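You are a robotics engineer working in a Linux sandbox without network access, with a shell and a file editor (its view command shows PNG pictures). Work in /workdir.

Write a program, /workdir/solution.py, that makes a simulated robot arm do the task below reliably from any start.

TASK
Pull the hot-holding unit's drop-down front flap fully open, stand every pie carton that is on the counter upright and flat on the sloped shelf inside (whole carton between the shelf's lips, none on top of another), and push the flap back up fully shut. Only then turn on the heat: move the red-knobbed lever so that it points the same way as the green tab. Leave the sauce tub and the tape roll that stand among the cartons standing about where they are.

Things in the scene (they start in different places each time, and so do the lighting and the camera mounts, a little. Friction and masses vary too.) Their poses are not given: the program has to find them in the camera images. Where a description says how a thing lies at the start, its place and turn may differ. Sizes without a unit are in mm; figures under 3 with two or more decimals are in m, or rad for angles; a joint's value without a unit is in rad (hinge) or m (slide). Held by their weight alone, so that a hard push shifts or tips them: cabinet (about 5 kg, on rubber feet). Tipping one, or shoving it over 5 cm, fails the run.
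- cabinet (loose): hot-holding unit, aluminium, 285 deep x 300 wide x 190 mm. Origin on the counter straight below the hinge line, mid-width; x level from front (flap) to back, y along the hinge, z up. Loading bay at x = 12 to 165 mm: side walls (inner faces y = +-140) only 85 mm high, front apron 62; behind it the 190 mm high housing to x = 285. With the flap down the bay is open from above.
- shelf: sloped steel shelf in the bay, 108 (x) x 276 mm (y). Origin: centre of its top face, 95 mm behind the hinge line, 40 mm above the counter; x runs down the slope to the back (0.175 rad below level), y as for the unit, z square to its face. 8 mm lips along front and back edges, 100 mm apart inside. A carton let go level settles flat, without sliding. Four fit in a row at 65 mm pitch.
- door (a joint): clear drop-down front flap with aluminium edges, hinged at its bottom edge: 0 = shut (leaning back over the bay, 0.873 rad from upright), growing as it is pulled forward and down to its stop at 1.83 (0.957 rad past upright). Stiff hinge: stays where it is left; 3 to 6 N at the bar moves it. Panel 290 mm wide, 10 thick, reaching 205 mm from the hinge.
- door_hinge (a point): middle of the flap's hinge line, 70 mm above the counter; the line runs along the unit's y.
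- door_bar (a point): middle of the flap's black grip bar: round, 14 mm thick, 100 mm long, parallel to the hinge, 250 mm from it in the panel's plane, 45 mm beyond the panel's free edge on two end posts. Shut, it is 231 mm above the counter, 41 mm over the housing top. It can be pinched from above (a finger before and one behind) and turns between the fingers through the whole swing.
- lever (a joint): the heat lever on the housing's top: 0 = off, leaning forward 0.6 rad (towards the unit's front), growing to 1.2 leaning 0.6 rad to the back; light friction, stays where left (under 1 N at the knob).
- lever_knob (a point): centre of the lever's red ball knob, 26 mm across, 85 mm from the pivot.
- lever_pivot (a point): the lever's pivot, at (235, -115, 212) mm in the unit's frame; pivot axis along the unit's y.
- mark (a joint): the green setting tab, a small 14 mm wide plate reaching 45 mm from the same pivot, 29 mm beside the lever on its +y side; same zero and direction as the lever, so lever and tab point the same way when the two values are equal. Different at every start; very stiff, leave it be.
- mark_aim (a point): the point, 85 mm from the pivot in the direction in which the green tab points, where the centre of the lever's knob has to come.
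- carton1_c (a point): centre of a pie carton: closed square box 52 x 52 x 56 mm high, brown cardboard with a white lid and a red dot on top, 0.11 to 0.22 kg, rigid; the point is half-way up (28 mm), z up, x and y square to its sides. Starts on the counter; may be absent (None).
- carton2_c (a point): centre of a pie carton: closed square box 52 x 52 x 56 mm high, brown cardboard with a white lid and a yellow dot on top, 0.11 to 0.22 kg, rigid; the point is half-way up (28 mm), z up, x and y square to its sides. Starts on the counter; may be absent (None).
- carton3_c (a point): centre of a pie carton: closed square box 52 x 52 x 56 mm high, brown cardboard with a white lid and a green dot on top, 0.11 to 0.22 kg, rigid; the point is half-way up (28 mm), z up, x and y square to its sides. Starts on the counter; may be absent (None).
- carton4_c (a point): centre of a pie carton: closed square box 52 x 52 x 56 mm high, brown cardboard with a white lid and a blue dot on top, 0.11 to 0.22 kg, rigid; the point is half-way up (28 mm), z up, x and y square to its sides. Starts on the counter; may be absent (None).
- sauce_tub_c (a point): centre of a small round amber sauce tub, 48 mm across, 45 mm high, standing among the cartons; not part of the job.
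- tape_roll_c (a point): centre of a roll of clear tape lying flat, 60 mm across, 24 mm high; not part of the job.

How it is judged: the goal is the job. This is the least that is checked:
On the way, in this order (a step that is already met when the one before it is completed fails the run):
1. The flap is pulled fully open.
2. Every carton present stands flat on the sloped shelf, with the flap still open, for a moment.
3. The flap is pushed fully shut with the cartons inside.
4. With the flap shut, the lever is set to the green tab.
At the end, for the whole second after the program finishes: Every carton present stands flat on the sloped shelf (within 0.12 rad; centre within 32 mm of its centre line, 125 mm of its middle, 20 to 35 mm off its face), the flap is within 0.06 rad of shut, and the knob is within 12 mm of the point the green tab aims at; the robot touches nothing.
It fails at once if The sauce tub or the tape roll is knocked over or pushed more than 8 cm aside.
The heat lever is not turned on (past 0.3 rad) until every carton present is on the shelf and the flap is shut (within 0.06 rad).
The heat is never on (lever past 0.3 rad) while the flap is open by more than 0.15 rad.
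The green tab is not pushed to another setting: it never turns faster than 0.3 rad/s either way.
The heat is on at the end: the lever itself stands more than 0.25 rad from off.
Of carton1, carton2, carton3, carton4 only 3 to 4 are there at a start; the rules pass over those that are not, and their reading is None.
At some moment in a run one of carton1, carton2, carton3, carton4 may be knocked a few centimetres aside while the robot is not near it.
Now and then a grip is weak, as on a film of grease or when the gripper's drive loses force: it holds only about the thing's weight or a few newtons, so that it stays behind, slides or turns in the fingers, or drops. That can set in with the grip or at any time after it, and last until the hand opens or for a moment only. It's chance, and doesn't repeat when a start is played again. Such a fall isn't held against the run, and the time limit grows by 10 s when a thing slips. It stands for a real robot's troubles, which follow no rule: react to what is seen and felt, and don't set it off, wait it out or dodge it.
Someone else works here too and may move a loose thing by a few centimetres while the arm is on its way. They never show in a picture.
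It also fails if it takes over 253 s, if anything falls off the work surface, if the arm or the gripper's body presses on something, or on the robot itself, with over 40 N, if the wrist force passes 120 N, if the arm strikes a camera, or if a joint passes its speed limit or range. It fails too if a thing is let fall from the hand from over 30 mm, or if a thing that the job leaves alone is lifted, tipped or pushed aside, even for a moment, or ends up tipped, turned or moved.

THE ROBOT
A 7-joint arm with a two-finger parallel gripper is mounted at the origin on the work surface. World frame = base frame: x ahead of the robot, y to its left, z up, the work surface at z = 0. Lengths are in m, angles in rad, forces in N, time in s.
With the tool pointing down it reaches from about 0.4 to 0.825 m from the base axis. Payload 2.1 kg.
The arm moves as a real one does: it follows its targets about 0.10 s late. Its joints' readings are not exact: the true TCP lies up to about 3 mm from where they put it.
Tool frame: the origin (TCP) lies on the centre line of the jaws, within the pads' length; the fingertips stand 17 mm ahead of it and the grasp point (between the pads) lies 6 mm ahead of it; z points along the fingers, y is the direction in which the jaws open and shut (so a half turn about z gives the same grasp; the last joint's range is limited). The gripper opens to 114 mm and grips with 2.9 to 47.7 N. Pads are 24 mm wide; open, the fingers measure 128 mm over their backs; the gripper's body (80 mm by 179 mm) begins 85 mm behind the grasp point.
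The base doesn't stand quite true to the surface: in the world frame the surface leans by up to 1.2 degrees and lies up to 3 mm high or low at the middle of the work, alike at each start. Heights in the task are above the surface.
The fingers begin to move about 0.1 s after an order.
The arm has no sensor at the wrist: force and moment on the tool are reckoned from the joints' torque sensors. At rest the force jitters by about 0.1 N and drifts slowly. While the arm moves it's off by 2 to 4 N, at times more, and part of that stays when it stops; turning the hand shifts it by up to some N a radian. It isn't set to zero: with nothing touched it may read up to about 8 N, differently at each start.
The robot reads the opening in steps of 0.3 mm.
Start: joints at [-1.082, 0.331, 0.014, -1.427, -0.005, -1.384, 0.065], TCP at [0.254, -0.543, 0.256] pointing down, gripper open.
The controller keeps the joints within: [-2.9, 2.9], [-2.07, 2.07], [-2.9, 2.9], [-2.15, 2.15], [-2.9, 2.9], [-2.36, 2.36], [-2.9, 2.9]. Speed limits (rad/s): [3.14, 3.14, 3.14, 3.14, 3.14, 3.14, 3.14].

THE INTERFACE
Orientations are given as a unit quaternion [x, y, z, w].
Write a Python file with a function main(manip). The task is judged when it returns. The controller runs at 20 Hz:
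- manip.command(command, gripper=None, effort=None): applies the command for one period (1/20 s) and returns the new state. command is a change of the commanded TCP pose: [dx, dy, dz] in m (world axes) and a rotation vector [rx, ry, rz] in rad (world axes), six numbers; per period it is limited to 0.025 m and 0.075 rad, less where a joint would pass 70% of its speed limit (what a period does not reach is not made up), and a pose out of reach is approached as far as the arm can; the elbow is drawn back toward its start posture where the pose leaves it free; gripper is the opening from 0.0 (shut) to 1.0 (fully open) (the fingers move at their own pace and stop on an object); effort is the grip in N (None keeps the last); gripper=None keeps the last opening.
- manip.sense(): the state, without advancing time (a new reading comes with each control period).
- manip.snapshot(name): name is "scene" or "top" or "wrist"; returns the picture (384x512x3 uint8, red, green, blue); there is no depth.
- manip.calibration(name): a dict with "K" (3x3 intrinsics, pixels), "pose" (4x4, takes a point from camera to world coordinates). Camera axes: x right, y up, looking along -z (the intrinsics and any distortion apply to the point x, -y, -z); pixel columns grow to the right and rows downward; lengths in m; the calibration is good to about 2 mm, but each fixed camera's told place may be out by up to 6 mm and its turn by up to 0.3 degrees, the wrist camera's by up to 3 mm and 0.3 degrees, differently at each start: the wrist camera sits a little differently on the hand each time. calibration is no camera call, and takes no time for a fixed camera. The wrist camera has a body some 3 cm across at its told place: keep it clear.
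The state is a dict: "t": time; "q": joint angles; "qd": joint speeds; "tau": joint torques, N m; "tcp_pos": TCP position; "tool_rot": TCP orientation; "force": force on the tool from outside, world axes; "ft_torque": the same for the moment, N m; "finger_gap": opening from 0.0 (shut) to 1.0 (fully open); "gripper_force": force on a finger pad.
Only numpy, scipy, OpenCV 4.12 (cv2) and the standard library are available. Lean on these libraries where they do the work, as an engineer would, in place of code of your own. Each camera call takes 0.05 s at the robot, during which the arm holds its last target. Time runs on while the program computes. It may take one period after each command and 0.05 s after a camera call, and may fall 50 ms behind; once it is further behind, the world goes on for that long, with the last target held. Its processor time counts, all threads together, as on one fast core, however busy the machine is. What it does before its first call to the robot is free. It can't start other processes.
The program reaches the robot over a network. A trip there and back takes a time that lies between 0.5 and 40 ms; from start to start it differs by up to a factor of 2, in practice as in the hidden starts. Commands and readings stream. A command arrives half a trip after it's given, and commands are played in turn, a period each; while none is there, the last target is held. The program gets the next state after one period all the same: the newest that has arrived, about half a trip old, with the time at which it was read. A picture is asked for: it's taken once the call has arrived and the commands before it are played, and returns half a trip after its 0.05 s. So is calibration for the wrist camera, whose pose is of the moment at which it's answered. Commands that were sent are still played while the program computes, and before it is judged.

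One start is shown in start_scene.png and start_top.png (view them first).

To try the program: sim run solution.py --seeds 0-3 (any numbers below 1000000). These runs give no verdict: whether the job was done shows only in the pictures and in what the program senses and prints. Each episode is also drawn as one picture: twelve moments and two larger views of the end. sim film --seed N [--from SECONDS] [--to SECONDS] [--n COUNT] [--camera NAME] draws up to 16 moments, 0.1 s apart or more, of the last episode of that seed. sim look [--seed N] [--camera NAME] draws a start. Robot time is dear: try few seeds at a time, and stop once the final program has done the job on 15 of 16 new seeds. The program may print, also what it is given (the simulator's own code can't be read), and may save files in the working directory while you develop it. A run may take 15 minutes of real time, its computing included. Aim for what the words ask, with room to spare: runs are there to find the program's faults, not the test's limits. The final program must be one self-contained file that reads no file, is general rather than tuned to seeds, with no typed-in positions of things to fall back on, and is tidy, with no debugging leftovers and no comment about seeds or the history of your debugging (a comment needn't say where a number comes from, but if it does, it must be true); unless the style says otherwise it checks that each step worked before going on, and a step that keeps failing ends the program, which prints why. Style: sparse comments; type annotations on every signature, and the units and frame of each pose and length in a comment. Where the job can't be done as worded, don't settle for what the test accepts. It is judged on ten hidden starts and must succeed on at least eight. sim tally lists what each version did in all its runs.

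View /workdir/start_scene.png

View /workdir/start_top.png

```bash
cd /workdir; ls -la; sim --help; sim run --help; sim look --help; sim film --help; python3 -V; nproc
```

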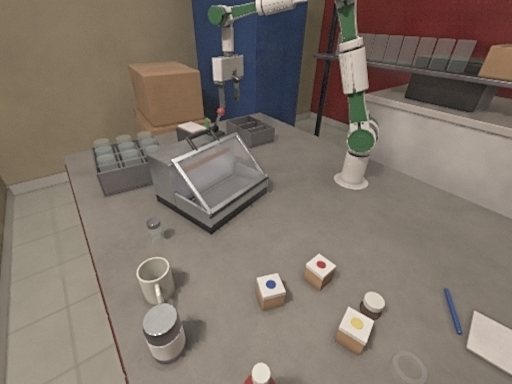

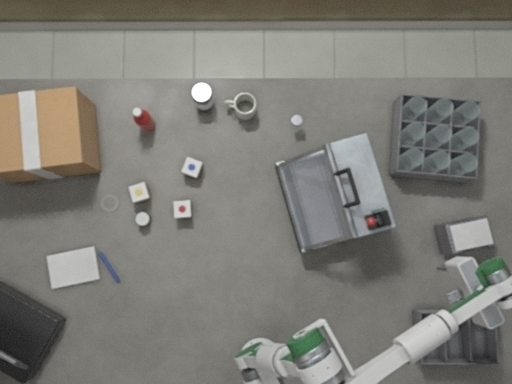

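```text
total 508
drwxr-xr-x  3 agent agent   4096 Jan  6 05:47 .
drwxr-xr-x 23 root  root    4096 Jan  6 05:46 ..
drwxr-xr-x  2 agent agent   4096 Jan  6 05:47 pics
-rw-r--r--  1 agent agent 254714 Jan  1  1970 start_scene.png
-rw-r--r--  1 agent agent 247200 Jan  1  1970 start_top.png
usage: sim [-h] {run,look,film,tally} ...

positional arguments:
  {run,look,film,tally}

options:
  -h, --help            show this help message and exit
usage: sim run [-h] [--seeds SEEDS] [--film] program

positional arguments:
  program

options:
  -h, --help     show this help message and exit
  --seeds SEEDS
  --film
usage: sim look [-h] [--seed SEED] [--camera CAMERA]

options:
  -h, --help       show this help message and exit
  --seed SEED
  --camera CAMERA
usage: sim film [-h] [--seed SEED] [--from START] [--to STOP] [--n N]
                [--camera CAMERA]

options:
  -h, --help       show this help message and exit
  --seed SEED
  --from START
  --to STOP
  --n N
  --camera CAMERA
Python 3.13.15
4
```

```bash
cd /workdir; ls pics; for s in 0 1 2 3 4 5; do sim look --seed $s; done; sim look --seed 0 --camera wrist;  ls pics; python3 -c "import cv2, scipy, numpy; print(cv2.__version__, scipy.__version__, numpy.__version__)"; pip list 2>/dev/null; sim tally
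```

```text
picture: /workdir/pics/look_1.png
picture: /workdir/pics/look_2.png
picture: /workdir/pics/look_3.png
picture: /workdir/pics/look_4.png
picture: /workdir/pics/look_5.png
picture: /workdir/pics/look_6.png
picture: /workdir/pics/look_7.png
look_1.png
look_2.png
look_3.png
look_4.png
look_5.png
look_6.png
look_7.png
4.12.0 1.16.1 2.3.5
no runs yet
```

```bash
cd /workdir; python3 -c "
import cv2
for i in range(1,8): print(cv2.imread(f'pics/look_{i}.png').shape)"
```

View /workdir/pics/look_1.png

View /workdir/pics/look_7.png

```text
(384, 512, 3)
(384, 512, 3)
(384, 512, 3)
(384, 512, 3)
(384, 512, 3)
(384, 512, 3)
(384, 512, 3)
```

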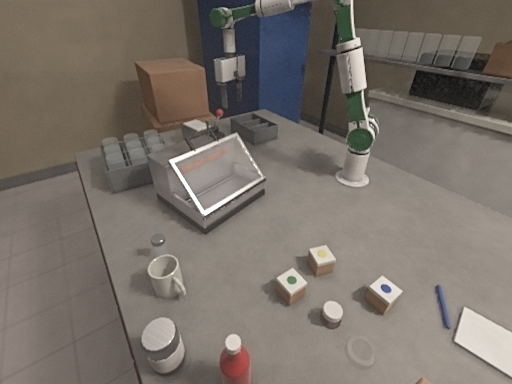

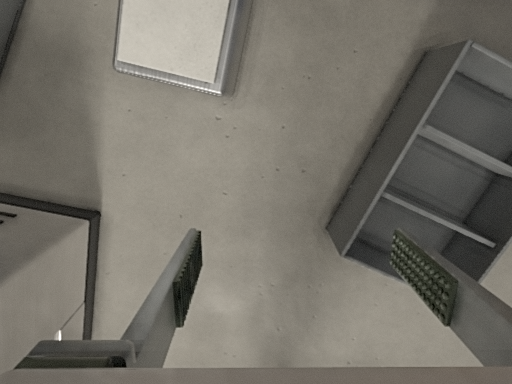

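```bash
cd /workdir; mkdir -p dev/looks; for s in $(seq 0 23); do for c in top scene; do p=$(sim look --seed $s --camera $c | sed 's/picture: //'); cp $p dev/looks/${c}_$s.png; done; done
python3 -c "
import cv2,numpy as np
for k in range(2):
    ims=[cv2.imread(f'dev/looks/top_{i}.png') for i in range(k*12,k*12+12)]
    cv2.imwrite(f'dev/m{k}.png',np.vstack([np.hstack(ims[r*3:r*3+3]) for r in range(4)]))
"
```

View /workdir/dev/m0.png

View /workdir/dev/m1.png

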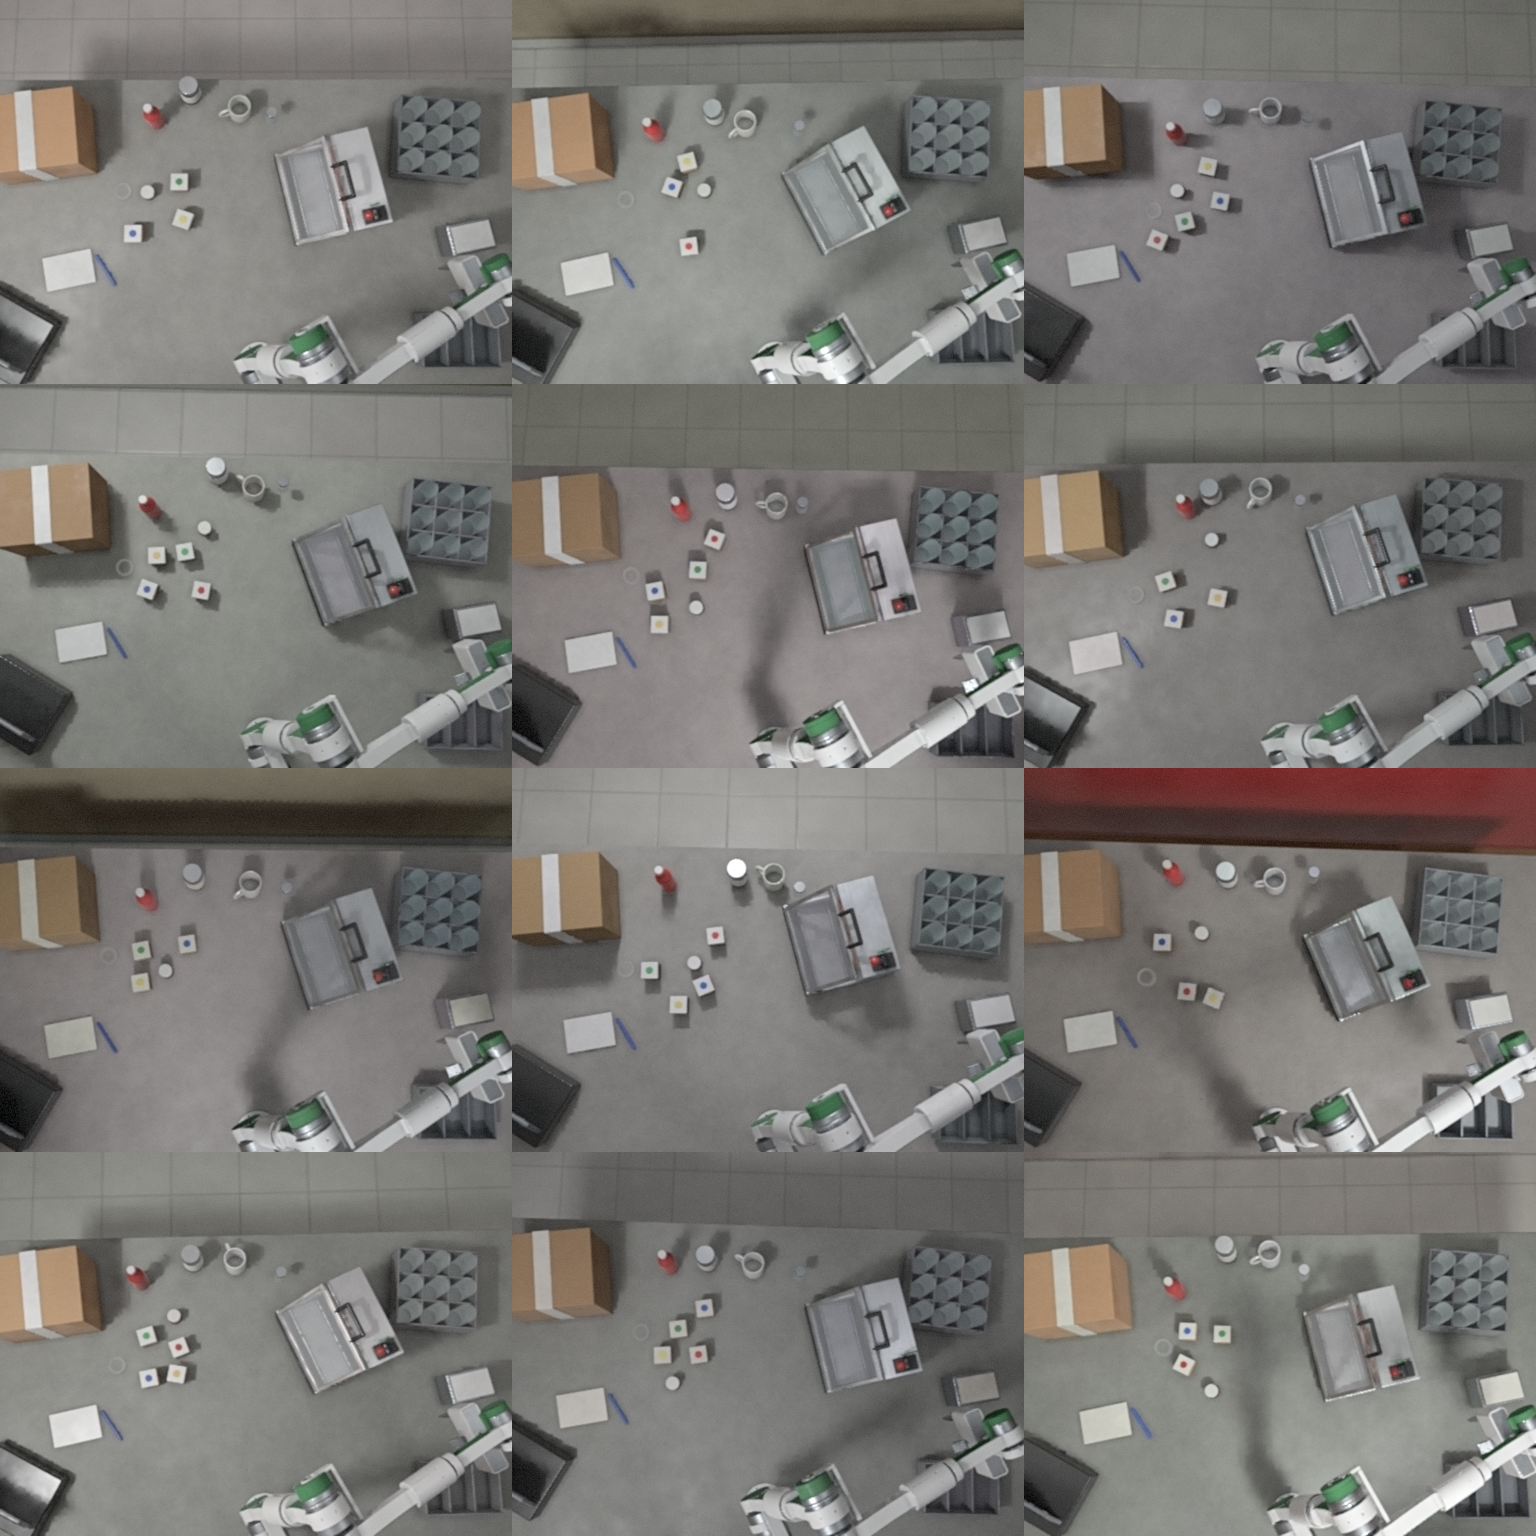

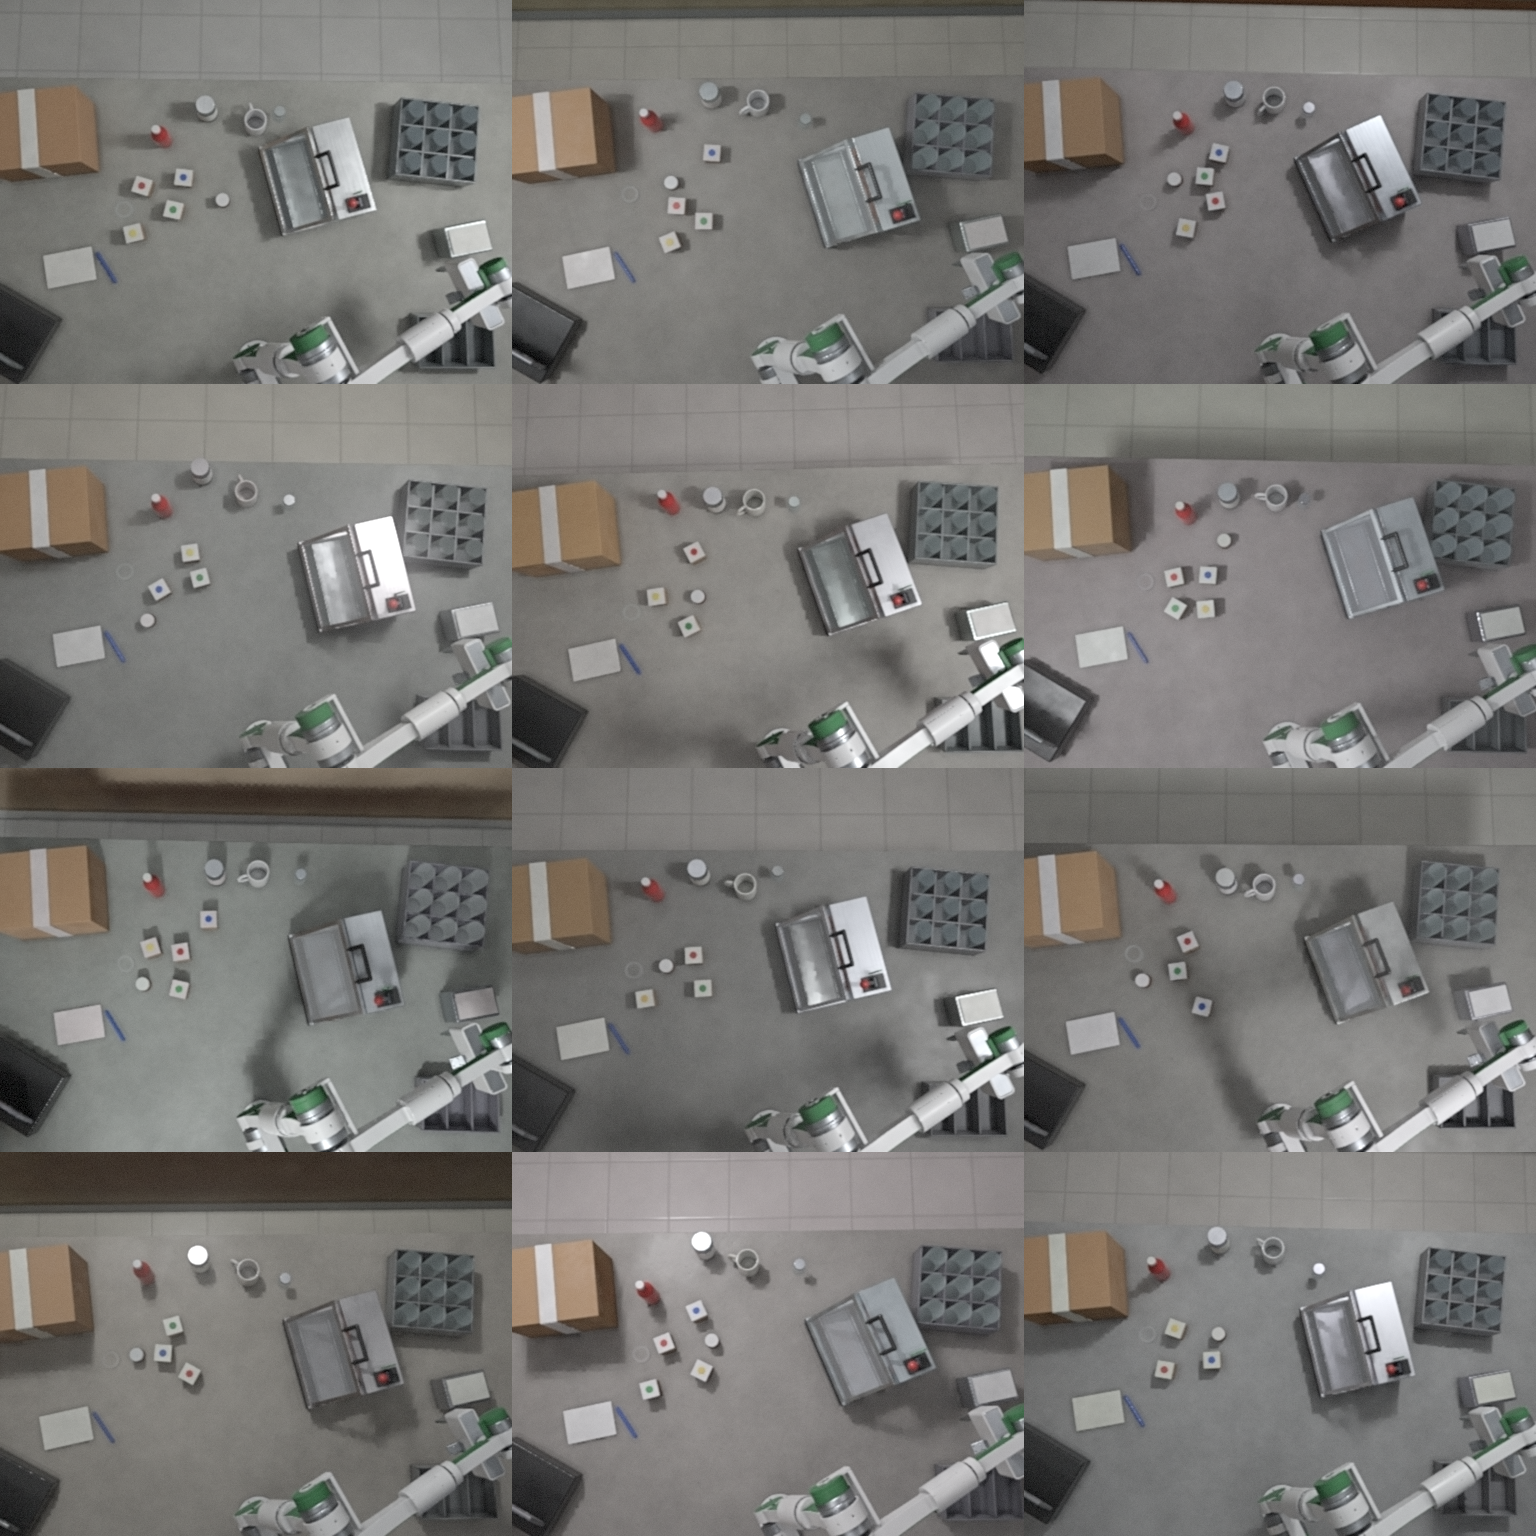

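```bash
cd /workdir; cat > dev/p0.py <<'E'
import numpy as np, cv2, pickle
np.set_printoptions(precision=4,suppress=True)
def main(m):
    s=m.sense(); print(s)
    d={}
    for n in ('top','scene','wrist'):
        c=m.calibration(n); print(n,c); d[n]=(m.snapshot(n),c)
    d['s']=m.sense()
    pickle.dump(d,open('dev/p0.pkl','wb'))
E
sim run dev/p0.py --seeds 0; ls dev pics
```

```text
seed 0: ran (1.45 s)
  peaks (forces smoothed over 0.04 s; joint_speed as a share of its limit): {'wrist_N': 0.28, 'joint_speed': 0.01}
  printed:
    {'t': 0.0, 'q': array([-1.0832,  0.3306,  0.0172, -1.4316, -0.0003, -1.3803,  0.0645]), 'qd': array([-0.0094, -0.001 , -0.001 , -0.0003,  0.0008, -0.0001, -0.0027]), 'tau': array([ -1.2518, -25.9797,  -2.0861,  11.5929,  -1.0835,   0.1753,
             0.1368]), 'tcp_pos': array([ 0.2562, -0.5419,  0.2533]), 'tool_rot': array([ 0.8442, -0.536 ,  0.0009, -0.0025]), 'force': array([ 1.9965,  1.734 , -2.7702]), 'ft_torque': array([ 0.2707, -0.2073,  0.0647]), 'gripper_force': 0.0, 'finger_gap': 1.0000176149374669}
    top {'K': array([[510.6222,   0.    , 254.833 ],
           [  0.    , 510.6222, 188.6013],
           [  0.    ,   0.    ,   1.    ]]), 'pose': array([[-0.0073,  0.9913, -0.1313,  0.3455],
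           [-0.9998, -0.0047,  0.0204,  0.0475],
           [ 0.0197,  0.1314,  0.9911,  1.7004],
           [ 0.    ,  0.    ,  0.    ,  1.    ]])}
    scene {'K': array([[257.7386,   0.    , 253.2167],
           [  0.    , 257.7386, 189.9495],
           [  0.    ,   0.    ,   1.    ]]), 'pose': array([[-0.8154, -0.3288,  0.4764,  0.8833],
           [ 0.5789, -0.4628,  0.6714,  0.5248],
           [-0.0003,  0.8232,  0.5677,  0.5962],
           [ 0.    ,  0.    ,  0.    ,  1.    ]])}
    wrist {'K': array([[321.0696,   0.    , 253.82  ],
           [  0.    , 321.0696, 194.2906],
           [  0.    ,   0.    ,   1.    ]]), 'pose': array([[-0.9055,  0.4094,  0.1115,  0.3116],
           [-0.4243, -0.8712, -0.2469, -0.6049],
           [-0.004 , -0.2709,  0.9626,  0.4137],
           [ 0.    ,  0.    ,  0.    ,  1.    ]])}
1 run
dev:
looks
m0.png
m1.png
p0.pkl
p0.py

pics:
look_1.png
look_10.png
look_11.png
look_12.png
look_13.png
look_14.png
look_15.png
look_16.png
look_17.png
look_18.png
look_19.png
look_2.png
look_20.png
look_21.png
look_22.png
look_23.png
look_24.png
look_25.png
look_26.png
look_27.png
look_28.png
look_29.png
look_3.png
look_30.png
look_31.png
look_32.png
look_33.png
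look_34.png
look_35.png
look_36.png
look_37.png
look_38.png
look_39.png
look_4.png
look_40.png
look_41.png
look_42.png
look_43.png
look_44.png
look_45.png
look_46.png
look_47.png
look_48.png
look_49.png
look_5.png
look_50.png
look_51.png
look_52.png
look_53.png
look_54.png
look_55.png
look_6.png
look_7.png
look_8.png
look_9.png
```

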